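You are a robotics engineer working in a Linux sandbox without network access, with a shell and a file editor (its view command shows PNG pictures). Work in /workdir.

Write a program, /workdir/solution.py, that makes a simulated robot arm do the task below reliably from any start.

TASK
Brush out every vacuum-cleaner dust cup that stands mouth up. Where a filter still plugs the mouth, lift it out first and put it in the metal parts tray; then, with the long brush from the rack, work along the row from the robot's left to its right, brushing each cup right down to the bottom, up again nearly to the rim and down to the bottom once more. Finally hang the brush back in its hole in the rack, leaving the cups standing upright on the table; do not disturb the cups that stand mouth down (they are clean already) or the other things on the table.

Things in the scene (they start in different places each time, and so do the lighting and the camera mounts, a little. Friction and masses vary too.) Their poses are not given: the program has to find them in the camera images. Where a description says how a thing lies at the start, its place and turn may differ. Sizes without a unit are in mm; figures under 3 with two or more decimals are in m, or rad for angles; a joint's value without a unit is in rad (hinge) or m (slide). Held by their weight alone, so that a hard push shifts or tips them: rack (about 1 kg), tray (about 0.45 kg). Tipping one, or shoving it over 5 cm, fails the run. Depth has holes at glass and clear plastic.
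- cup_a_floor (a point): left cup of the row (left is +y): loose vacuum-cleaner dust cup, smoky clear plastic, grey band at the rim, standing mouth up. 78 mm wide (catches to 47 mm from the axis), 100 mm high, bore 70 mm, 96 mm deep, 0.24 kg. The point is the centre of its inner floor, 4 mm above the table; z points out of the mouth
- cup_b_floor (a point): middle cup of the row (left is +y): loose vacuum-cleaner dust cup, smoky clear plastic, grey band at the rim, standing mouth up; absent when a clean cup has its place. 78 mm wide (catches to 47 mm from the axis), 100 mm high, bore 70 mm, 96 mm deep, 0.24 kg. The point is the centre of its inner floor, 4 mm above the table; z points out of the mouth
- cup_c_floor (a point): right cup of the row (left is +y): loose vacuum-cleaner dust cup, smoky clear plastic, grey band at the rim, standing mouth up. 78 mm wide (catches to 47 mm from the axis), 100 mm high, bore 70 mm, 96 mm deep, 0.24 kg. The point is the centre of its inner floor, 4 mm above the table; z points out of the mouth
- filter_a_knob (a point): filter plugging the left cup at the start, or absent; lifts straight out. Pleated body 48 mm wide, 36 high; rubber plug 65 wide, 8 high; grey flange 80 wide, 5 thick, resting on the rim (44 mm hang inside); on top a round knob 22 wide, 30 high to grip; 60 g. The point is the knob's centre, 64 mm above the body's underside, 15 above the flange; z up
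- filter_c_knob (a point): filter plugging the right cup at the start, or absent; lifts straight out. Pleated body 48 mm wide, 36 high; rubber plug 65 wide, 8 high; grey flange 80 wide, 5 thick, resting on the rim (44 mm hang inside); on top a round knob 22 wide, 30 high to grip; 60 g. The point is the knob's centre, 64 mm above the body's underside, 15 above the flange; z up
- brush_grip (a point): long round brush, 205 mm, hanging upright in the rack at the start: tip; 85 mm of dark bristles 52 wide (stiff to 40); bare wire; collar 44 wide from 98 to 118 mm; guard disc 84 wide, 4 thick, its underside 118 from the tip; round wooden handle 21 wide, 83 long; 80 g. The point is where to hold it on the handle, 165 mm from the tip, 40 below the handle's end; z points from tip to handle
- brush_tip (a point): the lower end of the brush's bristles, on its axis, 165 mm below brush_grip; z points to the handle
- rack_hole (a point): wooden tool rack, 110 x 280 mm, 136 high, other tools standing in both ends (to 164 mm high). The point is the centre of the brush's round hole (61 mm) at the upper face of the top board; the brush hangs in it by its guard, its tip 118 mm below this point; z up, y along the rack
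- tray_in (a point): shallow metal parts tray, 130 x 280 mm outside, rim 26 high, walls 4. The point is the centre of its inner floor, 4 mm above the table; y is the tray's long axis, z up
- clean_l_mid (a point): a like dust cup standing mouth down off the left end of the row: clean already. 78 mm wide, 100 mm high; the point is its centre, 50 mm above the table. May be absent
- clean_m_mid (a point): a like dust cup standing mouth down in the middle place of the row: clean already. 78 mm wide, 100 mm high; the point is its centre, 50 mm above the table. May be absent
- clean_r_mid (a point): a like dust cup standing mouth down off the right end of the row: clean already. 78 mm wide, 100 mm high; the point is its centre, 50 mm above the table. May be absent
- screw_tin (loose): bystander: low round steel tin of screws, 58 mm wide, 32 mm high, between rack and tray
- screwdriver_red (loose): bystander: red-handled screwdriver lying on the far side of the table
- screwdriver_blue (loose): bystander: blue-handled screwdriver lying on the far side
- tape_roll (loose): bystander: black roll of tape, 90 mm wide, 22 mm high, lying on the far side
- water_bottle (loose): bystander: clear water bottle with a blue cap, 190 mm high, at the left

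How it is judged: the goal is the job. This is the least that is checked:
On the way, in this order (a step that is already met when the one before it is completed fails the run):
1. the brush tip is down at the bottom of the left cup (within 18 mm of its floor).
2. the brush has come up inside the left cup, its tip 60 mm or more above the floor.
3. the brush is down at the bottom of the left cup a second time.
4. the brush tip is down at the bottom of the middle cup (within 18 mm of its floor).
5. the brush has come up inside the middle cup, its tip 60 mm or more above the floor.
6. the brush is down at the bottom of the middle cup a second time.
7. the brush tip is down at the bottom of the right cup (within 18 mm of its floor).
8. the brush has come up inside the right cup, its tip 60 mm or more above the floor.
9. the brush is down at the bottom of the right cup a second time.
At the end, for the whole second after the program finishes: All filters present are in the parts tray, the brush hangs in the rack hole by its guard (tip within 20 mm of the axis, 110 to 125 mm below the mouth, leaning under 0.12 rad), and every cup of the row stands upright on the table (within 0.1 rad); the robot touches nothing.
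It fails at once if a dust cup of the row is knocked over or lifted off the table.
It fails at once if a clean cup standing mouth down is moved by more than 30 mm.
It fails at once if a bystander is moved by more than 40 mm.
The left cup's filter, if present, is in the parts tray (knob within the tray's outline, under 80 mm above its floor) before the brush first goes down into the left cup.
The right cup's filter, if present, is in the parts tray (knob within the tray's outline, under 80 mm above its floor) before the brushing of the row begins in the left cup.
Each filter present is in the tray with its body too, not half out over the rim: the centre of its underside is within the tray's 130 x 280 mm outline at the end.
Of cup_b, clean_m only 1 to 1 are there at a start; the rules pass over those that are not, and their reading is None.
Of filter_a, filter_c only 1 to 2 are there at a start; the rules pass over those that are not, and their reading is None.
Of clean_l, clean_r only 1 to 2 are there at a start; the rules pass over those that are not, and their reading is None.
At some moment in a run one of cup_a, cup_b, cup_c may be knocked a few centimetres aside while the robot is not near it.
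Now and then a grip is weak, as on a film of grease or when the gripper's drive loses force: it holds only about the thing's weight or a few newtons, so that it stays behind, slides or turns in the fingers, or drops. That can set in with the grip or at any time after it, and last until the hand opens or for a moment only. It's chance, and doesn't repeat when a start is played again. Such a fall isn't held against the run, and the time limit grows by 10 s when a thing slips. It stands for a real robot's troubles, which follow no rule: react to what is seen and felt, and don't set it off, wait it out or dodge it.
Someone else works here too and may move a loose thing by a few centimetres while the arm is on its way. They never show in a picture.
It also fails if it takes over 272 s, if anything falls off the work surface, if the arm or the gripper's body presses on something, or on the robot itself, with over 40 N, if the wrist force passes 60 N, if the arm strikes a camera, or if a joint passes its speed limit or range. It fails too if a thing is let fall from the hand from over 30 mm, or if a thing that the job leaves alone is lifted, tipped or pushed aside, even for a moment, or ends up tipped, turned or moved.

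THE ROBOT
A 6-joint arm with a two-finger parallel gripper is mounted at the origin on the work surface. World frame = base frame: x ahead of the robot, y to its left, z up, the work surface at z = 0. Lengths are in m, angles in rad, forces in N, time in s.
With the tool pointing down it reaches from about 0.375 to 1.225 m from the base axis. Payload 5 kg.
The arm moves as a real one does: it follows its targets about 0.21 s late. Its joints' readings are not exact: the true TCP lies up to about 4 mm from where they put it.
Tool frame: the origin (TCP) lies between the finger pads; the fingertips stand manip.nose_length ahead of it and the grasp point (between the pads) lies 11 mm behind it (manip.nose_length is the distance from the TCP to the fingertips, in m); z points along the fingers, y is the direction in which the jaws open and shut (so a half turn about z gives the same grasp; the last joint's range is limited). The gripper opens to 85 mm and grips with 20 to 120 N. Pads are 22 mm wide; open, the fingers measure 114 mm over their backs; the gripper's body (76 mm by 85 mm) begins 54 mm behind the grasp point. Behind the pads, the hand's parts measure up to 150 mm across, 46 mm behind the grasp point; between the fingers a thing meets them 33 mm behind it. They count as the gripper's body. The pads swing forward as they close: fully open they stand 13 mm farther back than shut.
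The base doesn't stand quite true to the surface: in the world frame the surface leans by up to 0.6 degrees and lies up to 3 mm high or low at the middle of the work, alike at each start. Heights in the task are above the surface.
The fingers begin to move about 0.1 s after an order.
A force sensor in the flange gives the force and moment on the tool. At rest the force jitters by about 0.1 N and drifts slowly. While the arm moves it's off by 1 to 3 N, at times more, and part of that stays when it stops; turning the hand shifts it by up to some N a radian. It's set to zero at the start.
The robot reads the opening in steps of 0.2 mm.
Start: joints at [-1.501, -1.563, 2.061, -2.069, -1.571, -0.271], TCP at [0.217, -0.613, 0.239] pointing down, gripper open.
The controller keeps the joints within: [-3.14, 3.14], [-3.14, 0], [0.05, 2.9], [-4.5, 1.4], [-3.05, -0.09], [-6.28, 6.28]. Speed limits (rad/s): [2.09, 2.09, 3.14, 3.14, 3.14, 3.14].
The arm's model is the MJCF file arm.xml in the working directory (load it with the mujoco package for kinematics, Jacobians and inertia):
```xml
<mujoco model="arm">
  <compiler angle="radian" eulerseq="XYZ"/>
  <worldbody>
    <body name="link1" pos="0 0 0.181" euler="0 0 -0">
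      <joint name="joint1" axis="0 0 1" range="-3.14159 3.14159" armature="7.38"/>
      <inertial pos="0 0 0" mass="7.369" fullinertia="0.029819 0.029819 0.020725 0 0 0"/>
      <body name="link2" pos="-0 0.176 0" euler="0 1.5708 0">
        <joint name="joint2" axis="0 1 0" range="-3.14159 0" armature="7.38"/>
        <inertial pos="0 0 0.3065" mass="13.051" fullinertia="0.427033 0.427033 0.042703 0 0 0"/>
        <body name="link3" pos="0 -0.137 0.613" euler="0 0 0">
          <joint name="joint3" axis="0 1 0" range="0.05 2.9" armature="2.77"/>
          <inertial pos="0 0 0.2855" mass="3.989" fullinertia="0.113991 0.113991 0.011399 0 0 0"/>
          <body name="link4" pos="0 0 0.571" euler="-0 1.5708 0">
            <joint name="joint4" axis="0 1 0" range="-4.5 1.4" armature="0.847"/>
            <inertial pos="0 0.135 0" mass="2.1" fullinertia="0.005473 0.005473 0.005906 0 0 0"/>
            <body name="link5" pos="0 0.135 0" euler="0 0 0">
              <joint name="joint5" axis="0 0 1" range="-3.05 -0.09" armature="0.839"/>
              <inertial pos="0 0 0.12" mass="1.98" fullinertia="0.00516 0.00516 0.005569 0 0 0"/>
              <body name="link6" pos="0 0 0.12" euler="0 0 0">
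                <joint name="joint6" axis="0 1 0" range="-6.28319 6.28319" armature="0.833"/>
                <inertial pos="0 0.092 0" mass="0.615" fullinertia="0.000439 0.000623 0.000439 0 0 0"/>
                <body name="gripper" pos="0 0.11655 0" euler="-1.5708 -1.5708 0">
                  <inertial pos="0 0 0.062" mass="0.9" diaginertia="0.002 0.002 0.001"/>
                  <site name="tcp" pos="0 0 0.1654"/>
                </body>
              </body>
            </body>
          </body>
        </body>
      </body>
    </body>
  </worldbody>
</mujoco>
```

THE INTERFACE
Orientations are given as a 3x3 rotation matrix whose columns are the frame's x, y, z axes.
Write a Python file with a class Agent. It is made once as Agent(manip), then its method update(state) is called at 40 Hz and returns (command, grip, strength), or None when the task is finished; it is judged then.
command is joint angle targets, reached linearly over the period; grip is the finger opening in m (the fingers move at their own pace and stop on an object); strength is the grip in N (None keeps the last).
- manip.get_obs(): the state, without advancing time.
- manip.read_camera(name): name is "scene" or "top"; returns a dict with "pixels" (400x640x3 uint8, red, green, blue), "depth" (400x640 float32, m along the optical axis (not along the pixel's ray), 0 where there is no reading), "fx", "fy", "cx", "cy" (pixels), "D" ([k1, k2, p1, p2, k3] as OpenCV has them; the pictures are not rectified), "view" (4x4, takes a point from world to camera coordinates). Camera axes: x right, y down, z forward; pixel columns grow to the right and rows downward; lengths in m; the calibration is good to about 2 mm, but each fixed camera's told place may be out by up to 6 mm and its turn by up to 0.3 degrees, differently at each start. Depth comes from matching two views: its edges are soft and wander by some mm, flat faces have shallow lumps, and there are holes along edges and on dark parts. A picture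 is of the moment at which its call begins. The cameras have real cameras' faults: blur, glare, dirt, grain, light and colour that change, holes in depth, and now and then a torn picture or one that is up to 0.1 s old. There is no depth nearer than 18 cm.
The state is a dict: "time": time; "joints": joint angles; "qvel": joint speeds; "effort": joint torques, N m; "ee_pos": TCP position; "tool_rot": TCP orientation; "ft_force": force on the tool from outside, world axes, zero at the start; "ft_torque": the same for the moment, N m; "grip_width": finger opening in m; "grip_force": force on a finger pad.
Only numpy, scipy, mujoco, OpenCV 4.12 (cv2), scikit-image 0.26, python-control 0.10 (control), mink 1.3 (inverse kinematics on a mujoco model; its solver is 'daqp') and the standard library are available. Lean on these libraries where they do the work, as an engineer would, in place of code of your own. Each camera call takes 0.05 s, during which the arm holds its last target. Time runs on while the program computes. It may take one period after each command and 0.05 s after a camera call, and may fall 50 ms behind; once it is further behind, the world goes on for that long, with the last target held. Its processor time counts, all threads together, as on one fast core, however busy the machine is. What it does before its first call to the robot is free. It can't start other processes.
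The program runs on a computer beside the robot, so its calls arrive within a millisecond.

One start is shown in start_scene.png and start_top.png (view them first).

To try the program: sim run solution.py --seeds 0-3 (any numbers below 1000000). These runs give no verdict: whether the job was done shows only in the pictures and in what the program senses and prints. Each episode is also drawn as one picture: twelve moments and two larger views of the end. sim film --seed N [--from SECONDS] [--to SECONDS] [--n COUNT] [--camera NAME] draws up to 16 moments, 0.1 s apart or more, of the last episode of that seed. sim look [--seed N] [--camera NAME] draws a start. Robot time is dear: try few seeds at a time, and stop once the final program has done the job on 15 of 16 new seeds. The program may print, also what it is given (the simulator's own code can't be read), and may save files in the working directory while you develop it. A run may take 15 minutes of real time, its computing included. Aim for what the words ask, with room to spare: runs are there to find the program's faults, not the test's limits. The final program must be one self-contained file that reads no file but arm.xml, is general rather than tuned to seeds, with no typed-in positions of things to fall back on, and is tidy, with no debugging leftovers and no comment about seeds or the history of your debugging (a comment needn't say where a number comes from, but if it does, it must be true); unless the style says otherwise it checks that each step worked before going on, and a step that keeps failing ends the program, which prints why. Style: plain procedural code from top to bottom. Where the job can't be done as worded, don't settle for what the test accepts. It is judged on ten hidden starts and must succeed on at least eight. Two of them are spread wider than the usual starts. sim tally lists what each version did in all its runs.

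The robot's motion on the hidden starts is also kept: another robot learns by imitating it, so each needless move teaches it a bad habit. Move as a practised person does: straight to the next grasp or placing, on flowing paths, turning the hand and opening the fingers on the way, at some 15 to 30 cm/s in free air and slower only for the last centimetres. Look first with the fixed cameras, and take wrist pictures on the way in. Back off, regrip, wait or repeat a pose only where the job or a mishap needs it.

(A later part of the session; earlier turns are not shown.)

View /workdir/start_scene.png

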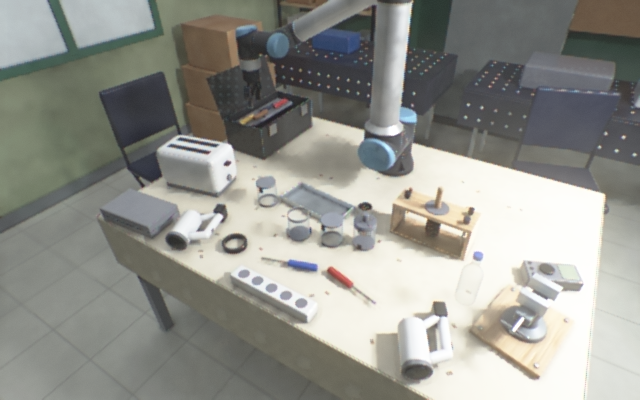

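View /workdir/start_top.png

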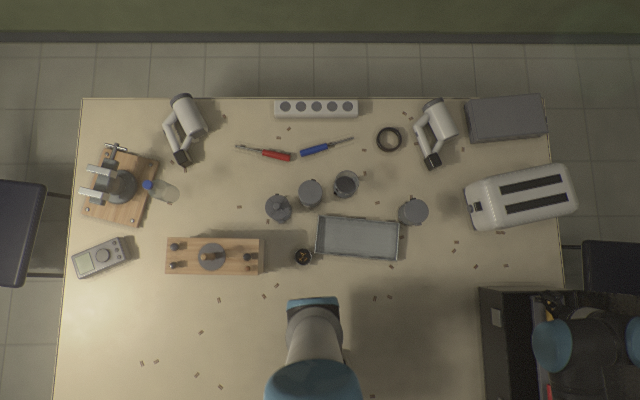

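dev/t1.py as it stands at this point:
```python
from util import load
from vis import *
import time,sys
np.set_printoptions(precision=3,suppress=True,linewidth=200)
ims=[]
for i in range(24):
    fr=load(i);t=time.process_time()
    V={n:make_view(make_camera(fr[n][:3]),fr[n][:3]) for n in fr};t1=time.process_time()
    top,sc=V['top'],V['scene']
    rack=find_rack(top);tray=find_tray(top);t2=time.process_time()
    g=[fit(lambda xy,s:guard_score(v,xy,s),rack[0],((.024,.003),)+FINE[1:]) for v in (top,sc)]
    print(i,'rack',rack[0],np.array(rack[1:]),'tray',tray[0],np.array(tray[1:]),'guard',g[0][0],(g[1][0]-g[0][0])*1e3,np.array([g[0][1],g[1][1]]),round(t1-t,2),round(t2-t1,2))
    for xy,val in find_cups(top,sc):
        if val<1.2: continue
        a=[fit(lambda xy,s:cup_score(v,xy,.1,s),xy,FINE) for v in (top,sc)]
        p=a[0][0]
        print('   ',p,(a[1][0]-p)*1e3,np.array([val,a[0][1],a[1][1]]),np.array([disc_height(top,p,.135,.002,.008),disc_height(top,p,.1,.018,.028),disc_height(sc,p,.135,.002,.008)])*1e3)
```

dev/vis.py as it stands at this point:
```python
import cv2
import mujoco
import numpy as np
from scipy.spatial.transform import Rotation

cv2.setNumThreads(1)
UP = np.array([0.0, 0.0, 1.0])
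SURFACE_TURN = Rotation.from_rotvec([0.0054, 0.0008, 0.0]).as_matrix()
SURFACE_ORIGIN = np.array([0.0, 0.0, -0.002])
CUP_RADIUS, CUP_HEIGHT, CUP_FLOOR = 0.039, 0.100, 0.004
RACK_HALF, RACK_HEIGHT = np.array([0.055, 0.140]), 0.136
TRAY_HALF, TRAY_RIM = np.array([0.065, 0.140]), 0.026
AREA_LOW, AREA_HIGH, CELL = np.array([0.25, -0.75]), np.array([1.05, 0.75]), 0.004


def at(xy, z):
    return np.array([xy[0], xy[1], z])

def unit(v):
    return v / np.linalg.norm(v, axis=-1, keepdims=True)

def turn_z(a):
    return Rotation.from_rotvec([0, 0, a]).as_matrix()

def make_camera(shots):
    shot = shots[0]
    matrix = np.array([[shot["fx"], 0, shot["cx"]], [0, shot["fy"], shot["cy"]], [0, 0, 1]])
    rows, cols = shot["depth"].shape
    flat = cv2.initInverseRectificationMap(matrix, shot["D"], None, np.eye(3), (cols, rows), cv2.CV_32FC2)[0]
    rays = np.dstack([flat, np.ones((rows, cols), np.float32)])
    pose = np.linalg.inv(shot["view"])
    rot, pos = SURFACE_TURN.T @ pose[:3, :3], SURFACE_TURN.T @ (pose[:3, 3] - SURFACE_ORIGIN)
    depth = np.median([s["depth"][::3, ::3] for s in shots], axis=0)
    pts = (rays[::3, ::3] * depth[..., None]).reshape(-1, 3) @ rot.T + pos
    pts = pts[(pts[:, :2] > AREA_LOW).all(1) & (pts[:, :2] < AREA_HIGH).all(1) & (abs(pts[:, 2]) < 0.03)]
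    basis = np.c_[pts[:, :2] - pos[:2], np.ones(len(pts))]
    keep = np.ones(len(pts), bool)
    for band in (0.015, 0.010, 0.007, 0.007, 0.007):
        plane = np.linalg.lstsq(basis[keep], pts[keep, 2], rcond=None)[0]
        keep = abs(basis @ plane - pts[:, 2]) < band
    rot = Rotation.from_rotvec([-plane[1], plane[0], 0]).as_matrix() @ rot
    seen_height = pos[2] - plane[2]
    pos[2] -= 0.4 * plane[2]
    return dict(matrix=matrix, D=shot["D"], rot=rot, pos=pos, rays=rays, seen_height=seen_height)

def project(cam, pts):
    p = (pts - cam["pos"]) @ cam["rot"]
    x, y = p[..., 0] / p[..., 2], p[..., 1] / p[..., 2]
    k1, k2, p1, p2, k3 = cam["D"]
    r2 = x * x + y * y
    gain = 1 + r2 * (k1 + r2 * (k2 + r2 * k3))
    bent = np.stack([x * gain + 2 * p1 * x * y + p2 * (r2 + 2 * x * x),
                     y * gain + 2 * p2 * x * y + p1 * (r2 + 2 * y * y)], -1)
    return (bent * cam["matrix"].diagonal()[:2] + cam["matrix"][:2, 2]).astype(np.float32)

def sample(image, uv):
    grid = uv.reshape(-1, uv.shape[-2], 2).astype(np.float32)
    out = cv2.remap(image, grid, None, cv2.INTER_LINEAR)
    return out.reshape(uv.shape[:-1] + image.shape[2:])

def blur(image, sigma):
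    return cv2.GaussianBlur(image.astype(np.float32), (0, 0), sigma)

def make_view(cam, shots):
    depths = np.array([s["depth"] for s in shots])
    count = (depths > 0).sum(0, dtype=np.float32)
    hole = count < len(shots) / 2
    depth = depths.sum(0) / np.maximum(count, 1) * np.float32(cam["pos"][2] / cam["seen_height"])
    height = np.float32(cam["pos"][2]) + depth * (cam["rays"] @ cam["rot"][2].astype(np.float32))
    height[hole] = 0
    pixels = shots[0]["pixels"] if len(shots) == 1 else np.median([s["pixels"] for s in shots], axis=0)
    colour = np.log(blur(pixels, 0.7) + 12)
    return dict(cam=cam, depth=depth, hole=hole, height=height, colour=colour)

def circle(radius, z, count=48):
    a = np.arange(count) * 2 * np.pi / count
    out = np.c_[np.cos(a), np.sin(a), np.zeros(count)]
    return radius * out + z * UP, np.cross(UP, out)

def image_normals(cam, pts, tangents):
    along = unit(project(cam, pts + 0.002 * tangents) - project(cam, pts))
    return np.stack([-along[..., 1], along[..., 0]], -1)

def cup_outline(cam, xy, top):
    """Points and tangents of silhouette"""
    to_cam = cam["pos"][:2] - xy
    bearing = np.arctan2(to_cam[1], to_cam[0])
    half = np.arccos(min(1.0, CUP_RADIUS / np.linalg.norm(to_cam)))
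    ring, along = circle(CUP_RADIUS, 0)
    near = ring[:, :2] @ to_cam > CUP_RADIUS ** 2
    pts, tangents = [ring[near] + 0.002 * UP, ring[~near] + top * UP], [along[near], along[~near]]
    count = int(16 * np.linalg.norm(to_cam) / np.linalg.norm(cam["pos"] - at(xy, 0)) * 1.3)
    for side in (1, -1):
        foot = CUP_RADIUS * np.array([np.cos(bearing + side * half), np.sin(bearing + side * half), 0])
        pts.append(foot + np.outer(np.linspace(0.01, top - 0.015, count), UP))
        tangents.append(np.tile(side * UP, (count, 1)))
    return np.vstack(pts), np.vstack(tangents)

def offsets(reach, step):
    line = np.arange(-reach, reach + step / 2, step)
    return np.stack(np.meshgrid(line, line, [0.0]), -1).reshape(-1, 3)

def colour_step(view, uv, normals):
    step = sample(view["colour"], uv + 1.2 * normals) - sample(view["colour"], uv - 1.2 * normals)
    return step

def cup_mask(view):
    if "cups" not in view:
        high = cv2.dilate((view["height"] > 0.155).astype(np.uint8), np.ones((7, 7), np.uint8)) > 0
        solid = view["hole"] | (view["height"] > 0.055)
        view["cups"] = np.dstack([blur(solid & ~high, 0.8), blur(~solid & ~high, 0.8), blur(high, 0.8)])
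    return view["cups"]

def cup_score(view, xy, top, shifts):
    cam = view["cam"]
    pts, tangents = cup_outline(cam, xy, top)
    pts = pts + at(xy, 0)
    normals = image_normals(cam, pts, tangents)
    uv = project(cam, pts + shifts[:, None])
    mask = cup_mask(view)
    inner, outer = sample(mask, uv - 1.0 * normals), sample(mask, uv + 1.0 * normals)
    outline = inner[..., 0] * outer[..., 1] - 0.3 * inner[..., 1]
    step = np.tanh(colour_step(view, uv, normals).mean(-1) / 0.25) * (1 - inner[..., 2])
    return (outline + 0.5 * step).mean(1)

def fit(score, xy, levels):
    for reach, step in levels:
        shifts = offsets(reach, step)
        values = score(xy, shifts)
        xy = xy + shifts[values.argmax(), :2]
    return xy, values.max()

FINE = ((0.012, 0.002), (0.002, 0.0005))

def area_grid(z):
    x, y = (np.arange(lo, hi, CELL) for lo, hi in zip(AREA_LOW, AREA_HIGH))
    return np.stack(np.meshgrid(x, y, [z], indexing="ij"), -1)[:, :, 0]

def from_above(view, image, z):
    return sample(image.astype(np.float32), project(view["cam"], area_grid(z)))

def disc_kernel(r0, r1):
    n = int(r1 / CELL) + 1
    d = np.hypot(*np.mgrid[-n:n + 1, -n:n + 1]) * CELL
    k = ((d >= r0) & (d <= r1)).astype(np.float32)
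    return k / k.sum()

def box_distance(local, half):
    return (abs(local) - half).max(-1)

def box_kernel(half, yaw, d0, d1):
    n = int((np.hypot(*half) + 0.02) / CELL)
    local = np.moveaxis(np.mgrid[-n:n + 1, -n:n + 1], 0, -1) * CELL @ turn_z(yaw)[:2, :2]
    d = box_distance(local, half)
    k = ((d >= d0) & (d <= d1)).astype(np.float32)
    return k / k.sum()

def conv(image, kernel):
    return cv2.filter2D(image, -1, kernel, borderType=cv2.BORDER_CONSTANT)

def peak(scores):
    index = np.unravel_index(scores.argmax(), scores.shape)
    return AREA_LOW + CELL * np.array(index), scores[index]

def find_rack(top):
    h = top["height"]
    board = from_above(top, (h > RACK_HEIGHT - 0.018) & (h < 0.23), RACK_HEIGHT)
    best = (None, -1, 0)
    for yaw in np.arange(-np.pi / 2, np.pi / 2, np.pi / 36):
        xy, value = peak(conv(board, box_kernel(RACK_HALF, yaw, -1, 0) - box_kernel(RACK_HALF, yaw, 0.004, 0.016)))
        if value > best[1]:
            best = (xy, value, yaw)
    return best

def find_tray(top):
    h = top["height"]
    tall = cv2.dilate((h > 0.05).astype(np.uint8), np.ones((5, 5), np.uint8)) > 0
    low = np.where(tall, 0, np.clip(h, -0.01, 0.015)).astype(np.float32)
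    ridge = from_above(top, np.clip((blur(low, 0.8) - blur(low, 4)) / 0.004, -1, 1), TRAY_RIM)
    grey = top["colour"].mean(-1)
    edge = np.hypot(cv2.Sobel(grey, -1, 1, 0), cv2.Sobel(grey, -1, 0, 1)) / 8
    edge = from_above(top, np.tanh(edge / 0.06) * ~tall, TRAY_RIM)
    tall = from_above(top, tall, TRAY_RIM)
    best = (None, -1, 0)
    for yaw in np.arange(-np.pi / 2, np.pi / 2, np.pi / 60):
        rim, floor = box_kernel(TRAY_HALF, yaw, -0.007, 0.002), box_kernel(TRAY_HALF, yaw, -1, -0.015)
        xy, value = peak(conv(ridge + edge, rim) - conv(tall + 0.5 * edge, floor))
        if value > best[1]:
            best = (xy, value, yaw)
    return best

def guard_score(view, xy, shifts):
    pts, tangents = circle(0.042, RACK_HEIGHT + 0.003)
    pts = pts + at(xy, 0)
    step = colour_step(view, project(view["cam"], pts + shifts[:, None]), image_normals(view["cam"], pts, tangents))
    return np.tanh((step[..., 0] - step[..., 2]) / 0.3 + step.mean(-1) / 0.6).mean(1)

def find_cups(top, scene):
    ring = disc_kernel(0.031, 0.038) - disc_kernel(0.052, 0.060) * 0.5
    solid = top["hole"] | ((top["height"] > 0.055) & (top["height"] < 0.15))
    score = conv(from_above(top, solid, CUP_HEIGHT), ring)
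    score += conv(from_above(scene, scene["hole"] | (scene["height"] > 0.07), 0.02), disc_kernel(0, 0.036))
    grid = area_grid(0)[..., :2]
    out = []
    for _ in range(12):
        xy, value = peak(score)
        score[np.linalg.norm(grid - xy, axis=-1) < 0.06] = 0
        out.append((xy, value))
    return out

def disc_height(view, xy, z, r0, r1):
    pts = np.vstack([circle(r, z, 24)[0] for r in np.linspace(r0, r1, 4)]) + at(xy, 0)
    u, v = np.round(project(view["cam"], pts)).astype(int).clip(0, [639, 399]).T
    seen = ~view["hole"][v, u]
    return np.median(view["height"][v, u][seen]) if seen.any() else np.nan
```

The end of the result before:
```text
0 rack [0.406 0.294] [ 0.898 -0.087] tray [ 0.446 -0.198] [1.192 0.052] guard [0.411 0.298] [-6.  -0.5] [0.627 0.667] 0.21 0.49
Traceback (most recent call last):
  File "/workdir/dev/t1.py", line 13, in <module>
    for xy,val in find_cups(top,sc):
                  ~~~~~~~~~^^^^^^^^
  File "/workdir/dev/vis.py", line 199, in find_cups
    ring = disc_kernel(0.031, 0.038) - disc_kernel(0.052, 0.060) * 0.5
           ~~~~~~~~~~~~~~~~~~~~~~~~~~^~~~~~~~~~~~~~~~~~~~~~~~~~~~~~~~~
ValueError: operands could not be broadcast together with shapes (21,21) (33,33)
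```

```bash
cd /workdir/dev; sed -i 's/    n = int(r1 \/ CELL) + 1/    n = int(0.07 \/ CELL)/' vis.py; python t1.py
```

```text
0 rack [0.406 0.294] [ 0.898 -0.087] tray [ 0.446 -0.198] [1.192 0.052] guard [0.411 0.298] [-6.  -0.5] [0.627 0.667] 0.24 0.53
    [ 0.644 -0.208] [-13.5  -4. ] [1.988 0.97  0.766] [127.268 104.939 121.868]
    [0.702 0.129] [-9.5 -2.5] [1.95  0.768 0.834] [6.822 6.261   nan]
    [ 0.59 -0.39] [-7.  2.] [1.931 0.896 0.59 ] [98.955 96.42  -4.357]
    [0.543 0.024] [-9. -3.] [1.805 0.796 0.592] [ 4.5    5.896 24.281]
    [ 0.832 -0.714] [  6.5 -14.5] [1.735 0.033 0.086] [     nan      nan -732.824]
    [ 0.823 -0.655] [9.5 3.5] [1.623 0.016 0.06 ] [nan nan nan]
    [0.615 0.476] [-13.5  -2. ] [1.512 0.191 0.242] [180.828  87.14      nan]
    [ 0.898 -0.716] [-26.5  -5.5] [1.505 0.094 0.009] [     nan      nan -751.596]
    [0.609 0.688] [ 16.5 -13. ] [1.495 0.038 0.184] [126.066 126.058 138.189]
    [ 0.888 -0.646] [-24.   2.] [1.407 0.083 0.014] [nan nan nan]
    [0.832 0.409] [-5.5 25.5] [ 1.375 -0.001 -0.08 ] [77.08  73.804 -6.121]
    [0.633 0.112] [ 15.5 -12.5] [ 1.215 -0.136  0.269] [ 2.68   0.342 -0.884]
1 rack [ 0.39  -0.162] [0.858 0.087] tray [0.542 0.302] [1.428 0.   ] guard [ 0.391 -0.161] [11.5 -4. ] [0.872 0.646] 0.14 0.56
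    [0.591 0.042] [ 4.5 -5.5] [1.944 0.703 0.611] [98.766 98.164  3.696]
    [ 0.526 -0.134] [ 1.5 -8.5] [1.944 0.855 0.634] [123.213 105.736 124.094]
    [0.69  0.094] [ 1.5 -9. ] [1.944 0.924 0.707] [127.511 105.433 128.897]
    [0.704 0.338] [ 2. -8.] [1.919 0.629 0.615] [97.991 98.187 74.122]
    [ 0.832 -0.7  ] [ -0.5 -28. ] [ 1.747 -0.015  0.064] [     nan      nan -746.614]
    [ 0.892 -0.728] [-28.   0.] [1.684 0.121 0.104] [     nan      nan -743.183]
    [ 0.819 -0.664] [5.  8.5] [ 1.632 -0.019  0.004] [     nan      nan -352.466]
    [ 0.424 -0.216] [ 8. 12.] [1.596 0.147 0.042] [138.52  136.481 135.277]
    [ 0.883 -0.659] [-24.5  11.5] [1.574 0.118 0.214] [nan nan nan]
    [0.653 0.508] [  4.5 -18. ] [1.562 0.081 0.294] [182.371  11.055   0.334]
    [0.581 0.704] [ -6.5 -16. ] [1.476 0.184 0.157] [163.115 127.394 146.662]
    [0.82  0.432] [-15.5 -22.5] [ 1.387  0.073 -0.052] [75.964 73.055  0.284]
2 rack [0.41  0.122] [ 0.864 -0.   ] tray [ 0.414 -0.19 ] [ 1.267 -0.052] guard [0.406 0.122] [ 9.  -1.5] [0.853 0.626] 0.13 0.55
    [ 0.59  -0.169] [ 2.  -4.5] [1.945 0.987 0.724] [125.292 103.425  24.29 ]
    [0.609 0.154] [ 1. -2.] [1.925 0.955 0.877] [ 6.914  7.718 10.338]
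    [ 0.622 -0.391] [9.  0.5] [1.835 0.632 0.586] [99.488 99.513  3.974]
    [0.534 0.019] [ 3. -3.] [1.75  0.903 0.697] [ 5.538  7.077 69.166]
    [ 0.832 -0.702] [ -5.5 -26.5] [ 1.744 -0.013  0.052] [    nan     nan -735.43]
    [ 0.89 -0.7 ] [-21.5 -28. ] [1.723 0.099 0.118] [nan nan nan]
    [ 0.824 -0.645] [  0.  -11.5] [ 1.633 -0.005  0.005] [   nan    nan -6.386]
    [ 0.88 -0.62] [-15.5 -28. ] [1.6   0.124 0.184] [nan nan nan]
    [0.592 0.7  ] [ -9.  -24.5] [1.587 0.136 0.211] [150.018 127.809 141.062]
    [0.607 0.48 ] [  1. -10.] [1.497 0.076 0.26 ] [181.97    0.521     nan]
    [ 0.552 -0.501] [ 9.5 18. ] [1.34  0.025 0.12 ] [120.406  92.319 128.771]
    [ 0.468 -0.009] [15.5 -5. ] [ 1.311 -0.027  0.127] [ 26.333   1.306 114.078]
3 rack [0.446 0.158] [ 0.87  -0.087] tray [ 0.474 -0.266] [ 1.217 -0.105] guard [0.444 0.162] [6.5 0.5] [0.827 0.688] 0.13 0.57
    [ 0.622 -0.013] [2.5 2.5] [1.995 0.789 0.691] [100.292  99.876  -3.223]
    [0.616 0.126] [-2.5 -3. ] [1.995 0.92  0.655] [127.937 106.47  118.326]
    [ 0.65  -0.173] [-2.5 -3.5] [1.964 0.887 0.737] [127.103 105.615  13.097]
    [0.582 0.323] [-1.  -2.5] [1.948 0.806 0.59 ] [100.055  99.943  54.271]
    [ 0.615 -0.391] [5. 4.] [1.873 0.673 0.537] [100.208  99.286  11.106]
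    [ 0.82 -0.71] [  7.  -16.5] [1.748 0.016 0.123] [     nan      nan -747.078]
    [ 0.89 -0.7 ] [-26. -28.] [1.68  0.143 0.072] [     nan      nan -744.131]
    [ 0.81  -0.624] [  9.5 -28. ] [1.626 0.03  0.011] [   nan    nan -3.883]
    [ 0.875 -0.616] [-15. -28.] [1.586 0.159 0.18 ] [nan nan nan]
    [0.605 0.448] [ -1.5 -13. ] [1.519 0.158 0.232] [180.704   0.414     nan]
    [0.586 0.704] [-14. -16.] [1.488 0.07  0.157] [157.505 132.995 144.003]
    [0.464 0.277] [28. 11.] [1.441 0.184 0.04 ] [138.514 137.227 140.088]
4 rack [ 0.542 -0.274] [ 0.912 -0.   ] tray [0.39 0.27] [ 1.27  -0.052] guard [ 0.541 -0.277] [6. 7.] [0.831 0.602] 0.14 0.58
    [0.668 0.221] [-7.5 -2. ] [1.968 0.818 0.816] [126.158 104.658 126.839]
    [0.71  0.078] [-1.   2.5] [1.919 0.818 0.768] [8.641 8.223 3.68 ]
    [0.654 0.344] [-4.  -2.5] [1.907 0.716 0.613] [98.291 99.672 90.442]
    [ 0.681 -0.213] [-1.   2.5] [1.875 0.762 0.596] [ 5.632  6.785 14.209]
    [ 0.725 -0.504] [0.5 9. ] [1.836 0.586 0.318] [100.001  99.9    44.967]
    [ 0.826 -0.728] [4.5 3. ] [1.75  0.001 0.044] [     nan      nan -758.273]
    [ 0.896 -0.713] [-28.   -2.5] [1.636 0.1   0.053] [     nan      nan -758.782]
    [ 0.816 -0.64 ] [12.5 -4.5] [1.632 0.014 0.042] [    nan     nan -10.904]
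    [0.588 0.707] [-13. -17.] [1.52  0.076 0.144] [156.472 133.452 137.696]
    [0.616 0.456] [ -5. -11.] [1.503 0.142 0.159] [180.077   0.692     nan]
    [ 0.888 -0.668] [-28.  24.] [1.497 0.068 0.175] [nan nan nan]
    [ 0.588 -0.292] [24.5 10.5] [ 1.283 -0.012  0.195] [129.62  135.762 131.476]
5 rack [0.494 0.19 ] [ 0.889 -0.087] tray [ 0.358 -0.238] [ 1.334 -0.105] guard [0.495 0.191] [7. 5.] [0.865 0.598] 0.14 0.56
    [ 0.61 -0.08] [-6.  2.] [1.997 0.922 0.583] [129.665 106.211  36.274]
    [0.668 0.046] [1.5 5.5] [1.978 0.748 0.439] [102.861 100.173  -2.095]
    [0.648 0.29 ] [-5.5  1. ] [1.941 0.974 0.521] [126.167 105.383 127.394]
    [0.569 0.414] [0.5 2. ] [1.862 0.59  0.727] [100.09  101.137  -2.042]
    [ 0.823 -0.714] [  2. -14.] [1.744 0.016 0.054] [     nan      nan -740.498]
    [ 0.888 -0.71 ] [-24.5 -11.5] [1.692 0.11  0.126] [     nan      nan -753.139]
    [ 0.818 -0.66 ] [10.  12.5] [ 1.626 -0.008  0.012] [     nan      nan -367.653]
    [0.592 0.707] [-10. -25.] [1.557 0.077 0.307] [142.503 127.867 137.798]
    [ 0.887 -0.634] [-26.5  -3.5] [1.535 0.118 0.182] [nan nan nan]
    [0.583 0.52 ] [ 0.  -9.5] [1.444 0.095 0.244] [182.146   5.819     nan]
    [0.566 0.288] [-1.5 -1.5] [ 1.392 -0.013  0.086] [ 11.409 113.467 128.915]
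    [0.83  0.408] [-10.5  23.5] [ 1.342  0.031 -0.077] [78.863 75.788  3.127]
6 rack [0.362 0.258] [0.883 0.087] tray [ 0.43 -0.11] [1.206 0.   ] guard [0.362 0.259] [9.  3.5] [0.787 0.624] 0.13 0.53
    [0.53  0.122] [-1.  1.] [1.983 0.946 0.634] [121.316 104.269  27.447]
    [ 0.65  -0.183] [-2.5  0.5] [1.975 0.995 0.695] [123.827 103.604  23.296]
    [0.599 0.342] [2.5 2. ] [1.964 0.774 0.733] [101.432  99.577   9.761]
    [ 0.694 -0.045] [3.5 6.5] [1.922 0.923 0.757] [ 7.333  4.576 -1.089]
    [ 0.827 -0.722] [ 7.5 -5.5] [1.748 0.033 0.108] [     nan      nan -719.868]
    [ 0.82  -0.663] [ 8.5 12.5] [1.628 0.023 0.006] [nan nan nan]
    [ 0.894 -0.7  ] [-25.5 -28. ] [1.609 0.063 0.048] [   nan    nan -711.2]
    [ 0.887 -0.667] [-24.5  13.5] [1.521 0.077 0.184] [nan nan nan]
    [0.585 0.699] [ -8. -13.] [1.514 0.104 0.256] [158.636 127.627 140.397]
    [0.565 0.476] [ 2.  -7.5] [1.465 0.113 0.242] [183.074  -0.876     nan]
    [0.833 0.404] [-8.5 15.5] [ 1.295  0.001 -0.094] [74.938 73.598  0.84 ]
    [0.888 0.448] [-17.   9.] [1.219 0.108 0.169] [76.815 75.236 77.89 ]
7 rack [0.414 0.31 ] [ 0.91 -0.  ] tray [ 0.49  -0.266] [ 1.275 -0.052] guard [0.411 0.31 ] [ 7. -4.] [0.848 0.628] 0.14 0.55
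    [0.601 0.23 ] [-4.5 -8. ] [1.986 0.9   0.518] [131.667 106.637 108.144]
    [ 0.625 -0.036] [ 3.5 -2.5] [1.961 0.904 0.62 ] [99.826 99.188 11.798]
    [ 0.634 -0.192] [-3.5 -8. ] [1.954 0.908 0.574] [125.451 103.853 109.827]
    [ 0.624 -0.376] [ 2.5 -4.5] [1.843 0.839 0.457] [99.147 99.728  6.592]
    [ 0.832 -0.7  ] [ -6.5 -28. ] [1.743 0.026 0.061] [     nan      nan -750.302]
    [ 0.896 -0.716] [-28. -12.] [ 1.663  0.07  -0.004] [     nan      nan -752.228]
    [ 0.828 -0.655] [ 0. -1.] [1.632 0.028 0.04 ] [nan nan nan]
    [0.614 0.44 ] [  0. -18.] [1.586 0.154 0.225] [181.266   1.468   8.768]
    [ 0.887 -0.65 ] [-25.5  -2.5] [1.552 0.074 0.191] [nan nan nan]
    [0.58  0.706] [ -2. -18.] [1.522 0.06  0.187] [158.543 129.882 147.075]
    [0.828 0.432] [-0.5 -4.5] [ 1.481  0.011 -0.07 ] [74.321 77.174  6.238]
    [0.436 0.408] [-12.  -3.] [1.305 0.086 0.143] [135.784 135.723 147.792]
8 rack [ 0.406 -0.178] [ 0.869 -0.087] tray [0.446 0.274] [1.38  0.052] guard [ 0.404 -0.178] [ 9.5 12. ] [0.896 0.667] 0.13 0.55
    [ 0.552 -0.27 ] [-1.  6.] [1.983 0.987 0.568] [130.276 105.844   6.238]
    [ 0.597 -0.377] [ 5.5 13.5] [1.937 0.649 0.63 ] [100.852  99.209  -3.829]
    [0.628 0.212] [4.  6.5] [1.929 0.917 0.801] [10.493  5.498  9.038]
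    [0.6   0.028] [3.5 8. ] [1.878 0.945 0.797] [ 5.738  4.683 18.334]
    [ 0.828 -0.725] [-14.   2.] [1.737 0.026 0.056] [     nan      nan -754.126]
    [0.585 0.708] [ -5.5 -24.5] [1.657 0.11  0.22 ] [137.115 139.448 142.838]
    [ 0.817 -0.668] [ 3. 26.] [1.634 0.029 0.033] [nan nan nan]
    [ 0.888 -0.704] [-28. -24.] [1.633 0.077 0.146] [nan nan nan]
    [ 0.88 -0.64] [-26.  -1.] [1.545 0.107 0.137] [nan nan nan]
    [0.619 0.476] [-0.5 -8. ] [1.45  0.154 0.165] [182.115  -1.168     nan]
    [0.836 0.44 ] [-14.   0.] [ 1.384  0.121 -0.067] [75.898 74.32   0.02 ]
    [0.656 0.678] [-28.  -5.] [1.309 0.061 0.192] [108.672 122.91  138.755]
9 rack [ 0.474 -0.19 ] [0.883 0.087] tray [0.446 0.262] [1.432 0.105] guard [ 0.47  -0.186] [-5.  1.] [0.85  0.619] 0.14 0.57
    [0.66  0.055] [-11.5  -1.5] [1.993 0.763 0.55 ] [100.825 100.798   6.791]
    [0.649 0.203] [-17.5  -6. ] [1.975 0.736 0.679] [129.454 106.527 117.271]
    [ 0.61 -0.39] [-9.5 -2. ] [1.961 0.731 0.425] [100.313  97.79   15.623]
    [ 0.658 -0.24 ] [-15.   -2.5] [1.937 0.948 0.656] [128.426 106.391 119.147]
    [0.681 0.363] [-13.5  -7. ] [1.923 0.503 0.458] [99.968 98.348 97.083]
    [ 0.827 -0.705] [ 13.5 -23. ] [ 1.743 -0.011  0.146] [     nan      nan -751.686]
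    [ 0.82  -0.644] [12. -8.] [ 1.629 -0.012  0.033] [    nan     nan -15.039]
    [0.624 0.456] [-16.5 -14.5] [1.533 0.103 0.197] [179.877   0.972     nan]
    [ 0.9   -0.707] [-4.5 -6. ] [1.484 0.087 0.023] [     nan      nan -749.108]
    [ 0.89  -0.642] [-26.   -7.5] [1.39  0.085 0.082] [nan nan nan]
    [0.609 0.687] [  9.5 -17.5] [1.335 0.072 0.138] [120.048 120.262 151.895]
    [0.86  0.443] [ 4. 13.] [1.307 0.096 0.079] [74.852 72.914 74.836]
10 rack [0.566 0.174] [0.881 0.087] tray [ 0.51  -0.178] [ 1.179 -0.052] guard [0.566 0.175] [-3.   8.5] [0.861 0.666] 0.13 0.56
    [0.703 0.137] [-11.5   4. ] [1.945 0.905 0.58 ] [127.023 106.178 114.498]
    [ 0.658 -0.193] [-7.5  4. ] [1.939 0.979 0.746] [ 8.937  6.375 17.743]
    [ 0.631 -0.392] [-8.   5.5] [1.916 0.602 0.611] [98.595 97.18  22.978]
    [ 0.654 -0.025] [-7.5  6. ] [1.871 0.803 0.683] [ 6.631  5.706 22.987]
    [ 0.821 -0.703] [ 15. -25.] [1.747 0.016 0.079] [   nan    nan -741.6]
    [ 0.816 -0.628] [ 12.5 -26.5] [1.628 0.037 0.053] [   nan    nan -6.607]
    [0.6   0.679] [-28.  15.] [1.592 0.093 0.239] [123.813 121.713 139.428]
    [ 0.892 -0.719] [ 4.5 -9. ] [1.532 0.103 0.031] [     nan      nan -730.406]
    [0.615 0.118] [ 14.5 -22. ] [1.472 0.011 0.162] [126.333 133.13  134.051]
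    [ 0.888 -0.643] [-28.   -5.5] [1.407 0.118 0.07 ] [nan nan nan]
    [0.646 0.48 ] [-4. -8.] [1.329 0.163 0.298] [185.571 165.127     nan]
    [0.83  0.408] [-10.5  28. ] [ 1.294  0.004 -0.056] [79.074 72.965 -3.828]
11 rack [ 0.414 -0.102] [ 0.864 -0.087] tray [0.358 0.298] [ 1.36  -0.105] guard [ 0.414 -0.104] [10.5  7.5] [0.895 0.693] 0.13 0.55
    [0.546 0.101] [-2.5  2.5] [1.994 0.919 0.74 ] [126.138 103.563  48.048]
    [ 0.558 -0.195] [1.  4.5] [1.984 0.957 0.759] [125.768 104.792     nan]
    [ 0.596 -0.428] [-4.5 -2. ] [1.9   0.844 0.52 ] [96.68  98.893 65.298]
    [0.707 0.057] [2. 4.] [1.895 0.944 0.767] [ 8.983  6.357 24.657]
    [0.669 0.366] [-0.5  1. ] [1.893 0.46  0.753] [98.487 96.898 71.882]
    [ 0.832 -0.703] [  0.  -25.5] [1.74  0.013 0.102] [     nan      nan -750.633]
    [ 0.89 -0.7 ] [-26. -23.] [1.67  0.115 0.118] [     nan      nan -724.591]
    [ 0.824 -0.648] [-3.5  3. ] [ 1.632 -0.008  0.02 ] [nan nan nan]
    [0.584 0.7  ] [ -3.5 -11. ] [1.549 0.106 0.155] [143.404 128.792 142.531]
    [ 0.881 -0.645] [-23.    2.5] [1.545 0.098 0.186] [nan nan nan]
    [0.587 0.448] [ 4.  -6.5] [1.456 0.102 0.236] [177.966 175.649     nan]
    [ 0.533 -0.519] [-21.   13.5] [ 1.405 -0.078  0.232] [144.485 106.606 146.173]
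12 rack [ 0.502 -0.166] [ 0.869 -0.087] tray [0.342 0.242] [1.338 0.052] guard [ 0.499 -0.165] [12.5  1.5] [0.797 0.667] 0.13 0.55
    [0.533 0.151] [ 2.5 -7.5] [1.992 0.814 0.737] [125.061 106.456 104.402]
    [0.64 0.04] [ 6.5 -2. ] [1.966 0.901 0.511] [100.96   99.945  24.89 ]
    [0.646 0.343] [-3.5 -8.5] [1.94  0.703 0.684] [101.288  98.732  94.056]
    [ 0.691 -0.103] [-1.  -5.5] [1.938 0.906 0.717] [124.934 107.528 111.968]
    [ 0.568 -0.39 ] [8.5 3.5] [1.882 0.826 0.61 ] [96.602 97.512 -5.922]
    [ 0.832 -0.7  ] [ -8. -28.] [1.745 0.015 0.065] [     nan      nan -744.061]
    [ 0.887 -0.7  ] [-19.5 -28. ] [1.71  0.102 0.113] [    nan     nan -717.42]
    [ 0.82  -0.647] [ 4.5 -1.5] [1.623 0.035 0.052] [nan nan nan]
    [ 0.888 -0.658] [-24.   7.] [1.566 0.109 0.223] [nan nan nan]
    [0.566 0.512] [ 6.5 -1. ] [1.559 0.084 0.279] [179.003   0.076  -0.452]
    [0.604 0.683] [-12.   -9.5] [ 1.488 -0.03   0.109] [121.846 124.384 128.464]
    [0.856 0.434] [ 6.  -9.5] [ 1.409  0.136 -0.003] [80.061 77.43  73.102]
13 rack [0.578 0.178] [ 0.905 -0.087] tray [ 0.502 -0.202] [ 1.244 -0.052] guard [0.575 0.18 ] [-0.5  0. ] [0.825 0.643] 0.14 0.56
    [ 0.662 -0.183] [-11.   -2.5] [1.969 1.007 0.789] [126.396 104.133  78.402]
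    [0.716 0.1  ] [-11.  -5.] [1.966 0.844 0.684] [126.368 104.242 128.396]
    [ 0.612 -0.404] [-4.   4.5] [1.935 0.774 0.653] [100.123  98.415  29.492]
    [0.48  0.462] [-1.  -1.5] [1.915 0.702 0.573] [99.667 98.278 16.318]
    [ 0.656 -0.06 ] [-6.5 -1. ] [1.901 0.88  0.784] [ 1.352  4.34  28.23 ]
    [ 0.814 -0.726] [12.5  4.5] [ 1.749 -0.019  0.11 ] [     nan      nan -728.601]
    [ 0.817 -0.628] [ -7.5 -24.5] [ 1.632 -0.001  0.033] [  nan   nan 1.279]
    [0.6 0.5] [ -5.5 -12.5] [1.553 0.117 0.264] [186.623   4.389     nan]
    [ 0.891 -0.708] [-2.  -9.5] [1.538 0.102 0.035] [     nan      nan -741.325]
    [ 0.887 -0.647] [-27.5  -5. ] [1.413 0.094 0.105] [nan nan nan]
    [0.587 0.711] [-15. -20.] [1.411 0.076 0.153] [142.398 127.67  137.837]
    [ 0.552 -0.502] [-20.5  21.5] [ 1.346 -0.046  0.116] [122.095  91.823 130.282]
14 rack [ 0.458 -0.21 ] [0.91  0.087] tray [0.394 0.234] [1.348 0.052] guard [ 0.454 -0.212] [ 8.  -1.5] [0.816 0.597] 0.12 0.56
    [0.579 0.245] [ -3. -10.] [1.989 0.813 0.718] [126.962 104.863  10.364]
    [ 0.636 -0.126] [-4. -8.] [1.964 0.951 0.675] [129.893 105.831 107.114]
    [0.573 0.38 ] [ 0.5 -9. ] [1.908 0.796 0.62 ] [98.478 98.81  14.401]
    [0.624 0.001] [ 0.  -6.5] [1.795 0.916 0.845] [ 8.339  9.007 23.978]
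    [ 0.84 -0.7 ] [-12. -27.] [1.743 0.006 0.086] [     nan      nan -753.937]
    [ 0.898 -0.713] [-21.5  -9. ] [1.627 0.141 0.048] [     nan      nan -740.879]
    [ 0.828 -0.634] [  0. -14.] [ 1.625 -0.029  0.027] [   nan    nan -4.544]
    [0.588 0.474] [6.  7.5] [1.559 0.109 0.286] [ nan 0.73  nan]
    [ 0.887 -0.638] [-27.  -10.5] [1.526 0.119 0.127] [nan nan nan]
    [0.843 0.45 ] [24.5 10. ] [1.434 0.129 0.081] [75.254 76.427 18.262]
    [0.581 0.704] [ -9.5 -16. ] [1.411 0.045 0.132] [158.767 128.425 141.673]
    [ 0.517 -0.729] [ 7.5 25. ] [1.207 0.002 0.019] [186.487 185.025 182.282]
15 rack [ 0.534 -0.23 ] [ 0.895 -0.087] tray [0.458 0.302] [1.426 0.052] guard [ 0.534 -0.226] [-0.5  4. ] [0.854 0.638] 0.14 0.55
    [ 0.598 -0.012] [-5.5  1.5] [1.989 0.768 0.639] [98.731 98.425 25.337]
    [0.71  0.057] [-10.  -3.] [1.963 1.01  0.723] [126.637 103.292 131.08 ]
    [ 0.681 -0.306] [-14.5  -5.5] [1.952 0.679 0.628] [98.849 98.304  8.156]
    [ 0.715 -0.112] [-12.5  -2. ] [1.934 0.913 0.769] [123.83  104.226 107.377]
    [0.632 0.388] [-5.5 -2.5] [1.92  0.824 0.616] [99.811 99.527 99.265]
    [ 0.83  -0.722] [10.  -6.5] [ 1.743 -0.015  0.088] [     nan      nan -738.418]
    [ 0.832 -0.642] [ 0.  -5.5] [ 1.625 -0.017  0.068] [    nan     nan -17.559]
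    [0.603 0.688] [-27. -11.] [1.554 0.09  0.185] [122.957 122.779 128.48 ]
    [0.559 0.488] [ -4.  -11.5] [1.519 0.115 0.293] [182.902  90.961     nan]
    [ 0.892 -0.726] [6.  5.5] [1.46  0.074 0.047] [     nan      nan -759.487]
    [0.84  0.439] [-27.5 -10.5] [ 1.399  0.12  -0.077] [72.209 74.372 11.623]
    [ 0.888 -0.616] [-28. -28.] [1.381 0.159 0.054] [nan nan nan]
16 rack [ 0.462 -0.094] [ 0.879 -0.   ] tray [0.51  0.298] [ 1.447 -0.052] guard [ 0.459 -0.092] [17.5  7. ] [0.848 0.601] 0.14 0.54
    [0.599 0.067] [9.5 5.5] [1.984 0.739 0.482] [101.884 101.05   19.092]
    [ 0.674 -0.064] [4.5 2. ] [1.968 0.948 0.821] [127.118 104.987  18.793]
    [0.685 0.19 ] [3. 0.] [1.959 0.815 0.621] [124.907 104.121 112.65 ]
    [ 0.554 -0.349] [12. 10.] [1.921 0.878 0.632] [100.323  99.244  -0.144]
    [ 0.814 -0.728] [14.  0.] [ 1.743 -0.03   0.095] [nan nan nan]
    [ 0.888 -0.727] [-24.5  -0.5] [1.705 0.105 0.156] [    nan     nan -743.28]
    [ 0.81  -0.624] [ 10.5 -21.5] [1.624 0.009 0.016] [  nan   nan 6.473]
    [0.583 0.703] [ -3.  -16.5] [1.6   0.109 0.152] [145.622 130.346 150.263]
    [ 0.887 -0.655] [-26.   12.5] [1.56  0.116 0.167] [nan nan nan]
    [0.584 0.52 ] [  8.5 -10. ] [1.467 0.161 0.257] [184.193  10.186     nan]
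    [0.539 0.024] [17. 21.] [1.314 0.026 0.173] [ -0.085   1.701 111.88 ]
    [0.852 0.437] [ 4.5 -8.5] [1.312 0.184 0.017] [77.546 76.304 72.181]
17 rack [0.414 0.118] [ 0.861 -0.   ] tray [ 0.858 -0.006] [ 1.048 -0.052] guard [0.41  0.115] [11.  -4.5] [0.843 0.611] 0.13 0.55
    [ 0.633 -0.18 ] [ 2.5 -5.5] [1.94  0.951 0.863] [122.622 104.114 123.523]
    [0.502 0.299] [ 6. -7.] [1.935 0.709 0.528] [99.405 99.714 -2.815]
    [0.704 0.007] [ 5.5 -5. ] [1.898 0.999 0.831] [ 7.085  7.656 -2.132]
    [0.608 0.171] [ 4.5 -6. ] [1.896 0.94  0.676] [ 8.405  6.313 13.503]
    [ 0.554 -0.42 ] [ 7.5 -3.5] [1.826 0.783 0.572] [99.548 98.263  5.201]
    [ 0.822 -0.728] [8. 0.] [1.75  0.041 0.083] [     nan      nan -744.299]
    [ 0.888 -0.706] [-24.5 -22. ] [1.714 0.097 0.135] [     nan      nan -709.536]
    [ 0.824 -0.624] [  0.  -27.5] [1.626 0.052 0.012] [   nan    nan -0.109]
    [ 0.887 -0.638] [-27.   -7.5] [1.578 0.122 0.203] [nan nan nan]
    [0.623 0.52 ] [ 4.  -1.5] [1.558 0.13  0.238] [180.363   9.677   4.502]
    [0.393 0.232] [-13.  -10.5] [1.555 0.291 0.08 ] [154.341 135.695 136.454]
    [0.585 0.707] [ -7.5 -23.5] [1.512 0.103 0.276] [153.438 135.269 144.301]
18 rack [ 0.546 -0.146] [ 0.896 -0.087] tray [0.41  0.242] [1.338 0.   ] guard [ 0.543 -0.144] [5. 7.] [0.889 0.662] 0.12 0.51
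    [0.686 0.016] [0.5 5. ] [1.996 0.825 0.438] [99.993 99.693 13.234]
    [ 0.696 -0.12 ] [-7.5  0. ] [1.996 0.892 0.621] [127.094 106.049  18.532]
    [ 0.521 -0.39 ] [ 2. 10.] [1.973 0.795 0.601] [98.643 98.903 -7.039]
    [0.548 0.096] [0. 4.] [1.826 0.901 0.701] [3.959 6.577 2.991]
    [ 0.836 -0.716] [  0. -12.] [ 1.749 -0.029  0.076] [     nan      nan -745.223]
    [ 0.802 -0.628] [ 22.5 -15.5] [ 1.629 -0.004  0.062] [   nan 54.633 -5.771]
    [ 0.894 -0.719] [-26.5  -2.5] [1.583 0.101 0.038] [     nan      nan -747.818]
    [ 0.587 -0.039] [-14.5 -17. ] [1.504 0.286 0.054] [154.056 136.137 141.076]
    [0.591 0.704] [-15.  -16.5] [1.495 0.092 0.181] [146.626 129.265 140.233]
    [0.582 0.444] [ 0.5 -7. ] [1.439 0.116 0.261] [184.066   1.594     nan]
    [ 0.886 -0.616] [-25.5 -28. ] [1.412 0.124 0.124] [nan nan nan]
    [0.826 0.415] [-22.   7.] [ 1.29   0.011 -0.096] [78.985 74.861  2.552]
19 rack [ 0.378 -0.254] [ 0.891 -0.   ] tray [0.462 0.082] [1.389 0.105] guard [ 0.376 -0.255] [2.  4.5] [0.886 0.658] 0.13 0.52
    [0.71  0.061] [-9.5 -5. ] [1.988 1.02  0.738] [127.334 104.053 130.667]
    [ 0.551 -0.219] [-5.  0.] [1.847 0.924 0.789] [ 2.304  4.507 18.947]
    [ 0.472 -0.41 ] [-3.   3.5] [1.847 0.729 0.41 ] [ 99.358 100.27    4.543]
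    [ 0.618 -0.022] [-3.  -0.5] [1.837 0.886 0.66 ] [ 7.618  5.488 12.555]
    [ 0.83 -0.7 ] [ 10.5 -26. ] [1.746 0.031 0.135] [    nan     nan -746.19]
    [ 0.822 -0.65 ] [10.  -2.5] [1.627 0.034 0.053] [   nan    nan -18.82]
    [ 0.892 -0.701] [  8.5 -27. ] [1.529 0.097 0.044] [     nan      nan -734.195]
    [0.571 0.512] [ -4.5 -14.5] [1.52  0.149 0.27 ] [182.028  91.371     nan]
    [0.589 0.708] [ -8.5 -26. ] [1.459 0.068 0.21 ] [155.598 131.401 138.707]
    [ 0.884 -0.616] [-24. -28.] [1.437 0.164 0.086] [nan nan nan]
    [0.83  0.412] [-14.   16.5] [ 1.414  0.008 -0.03 ] [74.587 73.937 -1.307]
    [0.896 0.455] [-24.    4.5] [1.342 0.272 0.101] [59.578 72.497 78.092]
20 rack [0.386 0.218] [ 0.897 -0.   ] tray [ 0.442 -0.162] [1.314 0.   ] guard [0.388 0.219] [-0.5 -2.5] [0.852 0.648] 0.13 0.52
    [0.645 0.226] [-11.  -6.] [1.989 1.015 0.747] [128.407 105.397 128.958]
    [0.6   0.375] [-12.5  -7.5] [1.964 0.774 0.605] [ 99.023  99.789 102.743]
    [0.686 0.115] [-6.5 -3.5] [1.928 0.88  0.837] [12.894  6.562 65.076]
    [ 0.614 -0.371] [-3. -1.] [1.918 0.733 0.71 ] [103.665 101.719   8.629]
    [ 0.679 -0.165] [-4.  -2.5] [1.874 0.974 0.879] [3.426 5.615 9.632]
    [ 0.829 -0.7  ] [  7.5 -28. ] [1.748 0.012 0.042] [     nan      nan -732.091]
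    [ 0.821 -0.64 ] [  7. -12.] [1.624 0.029 0.049] [   nan    nan -8.579]
    [ 0.894 -0.7  ] [  1.5 -27.5] [1.562 0.088 0.011] [nan nan nan]
    [0.584 0.492] [ -5.5 -11. ] [1.533 0.063 0.282] [185.118   1.533     nan]
    [ 0.888 -0.64 ] [-28. -13.] [1.456 0.092 0.138] [nan nan nan]
    [0.59  0.708] [-13.5 -18.5] [1.442 0.043 0.16 ] [157.017 127.782 134.346]
    [0.88  0.452] [-11.    5.5] [1.302 0.05  0.175] [80.357 74.293 73.15 ]
21 rack [ 0.406 -0.194] [ 0.889 -0.087] tray [0.418 0.178] [1.278 0.   ] guard [ 0.41  -0.191] [ 0. -2.] [0.878 0.715] 0.13 0.52
    [0.569 0.056] [-3.  -1.5] [1.99  0.781 0.617] [98.432 98.027 -2.28 ]
    [ 0.601 -0.082] [-7.5 -5.5] [1.96  0.798 0.713] [126.087 105.428 121.763]
    [0.656 0.188] [-9. -5.] [1.957 0.898 0.809] [125.104 104.892 130.441]
    [0.624 0.376] [-6.5 -3.5] [1.934 0.834 0.754] [100.314  99.157  89.008]
    [ 0.649 -0.334] [-4. -1.] [1.899 0.755 0.753] [100.67  101.415   4.167]
    [ 0.833 -0.727] [-3.  3.] [1.745 0.018 0.065] [     nan      nan -755.764]
    [ 0.819 -0.624] [ 13. -28.] [1.62  0.03  0.016] [   nan    nan -1.713]
    [ 0.899 -0.728] [-1.5  0. ] [1.57  0.133 0.034] [     nan      nan -737.243]
    [0.617 0.512] [ -5.5 -13.5] [1.513 0.171 0.256] [179.677   5.389     nan]
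    [ 0.892 -0.64 ] [-28.  -9.] [1.408 0.073 0.135] [nan nan nan]
    [0.6   0.686] [-28.  -4.] [1.407 0.021 0.255] [124.16  123.171 132.732]
    [0.833 0.416] [-13.  15.] [ 1.349 -0.044 -0.058] [78.466 72.776 -2.067]
22 rack [ 0.422 -0.17 ] [ 0.886 -0.087] tray [0.434 0.242] [ 1.327 -0.052] guard [ 0.421 -0.172] [ 8.  11.5] [0.861 0.659] 0.12 0.51
    [0.598 0.032] [1.  9.5] [1.995 0.86  0.576] [98.946 98.763 23.044]
    [ 0.584 -0.278] [-2.5  6. ] [1.987 0.811 0.724] [128.792 104.41   26.274]
    [0.636 0.22 ] [-3.5  3.5] [1.946 0.795 0.732] [126.787 106.594 128.758]
    [0.602 0.323] [-7.5  3.5] [1.898 0.867 0.574] [99.77  99.385 11.467]
    [ 0.821 -0.728] [-1.  0.] [1.748 0.019 0.063] [     nan      nan -754.083]
    [ 0.884 -0.704] [-24.5 -20.5] [1.672 0.093 0.096] [     nan      nan -735.978]
    [ 0.812 -0.63 ] [  7.5 -22.5] [1.63  0.069 0.011] [   nan    nan -3.323]
    [0.582 0.696] [ -6. -15.] [1.52  0.038 0.198] [148.883 127.748 138.222]
    [ 0.88  -0.644] [-27.5  -7. ] [1.512 0.074 0.163] [nan nan nan]
    [0.564 0.456] [-0.5 -6.5] [1.422 0.148 0.257] [182.437   0.065     nan]
    [0.83  0.432] [-21.  -7.] [ 1.398  0.008 -0.064] [74.491 75.968 -4.613]
    [ 0.513 -0.726] [-7.  21.5] [1.225 0.001 0.033] [185.379 184.521 185.293]
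23 rack [0.47  0.254] [0.89  0.087] tray [ 0.458 -0.142] [1.066 0.052] guard [0.468 0.259] [0.5 5. ] [0.729 0.697] 0.12 0.52
    [0.638 0.006] [-4.5  6. ] [1.976 0.879 0.639] [99.534 98.904 12.302]
    [0.622 0.263] [-13.5  -0.5] [1.916 0.695 0.499] [130.14  105.693 122.674]
    [ 0.608 -0.23 ] [-4.   6.5] [1.912 0.934 0.867] [8.803 7.628 4.524]
    [ 0.597 -0.432] [-13.   -1.5] [1.907 0.772 0.478] [96.654 98.394 73.91 ]
    [0.636 0.373] [-16.5   2. ] [1.823 0.694 0.428] [100.043 100.022  80.783]
    [ 0.822 -0.703] [ -9. -25.] [1.74  0.032 0.096] [     nan      nan -741.604]
    [ 0.886 -0.726] [-3.   9.5] [ 1.635  0.097 -0.019] [  nan   nan -768.]
    [ 0.813 -0.64 ] [ 11. -12.] [1.626 0.012 0.021] [    nan     nan -17.502]
    [ 0.884 -0.655] [-28.    5.5] [1.491 0.12  0.175] [nan nan nan]
    [0.631 0.484] [ -6.  -10.5] [1.45  0.128 0.242] [182.433  92.627     nan]
    [0.588 0.698] [-15.5 -20. ] [1.436 0.118 0.301] [145.045 125.47  132.288]
    [ 0.503 -0.528] [12.5  7.5] [ 1.432 -0.071  0.196] [136.155 107.052 144.853]
```

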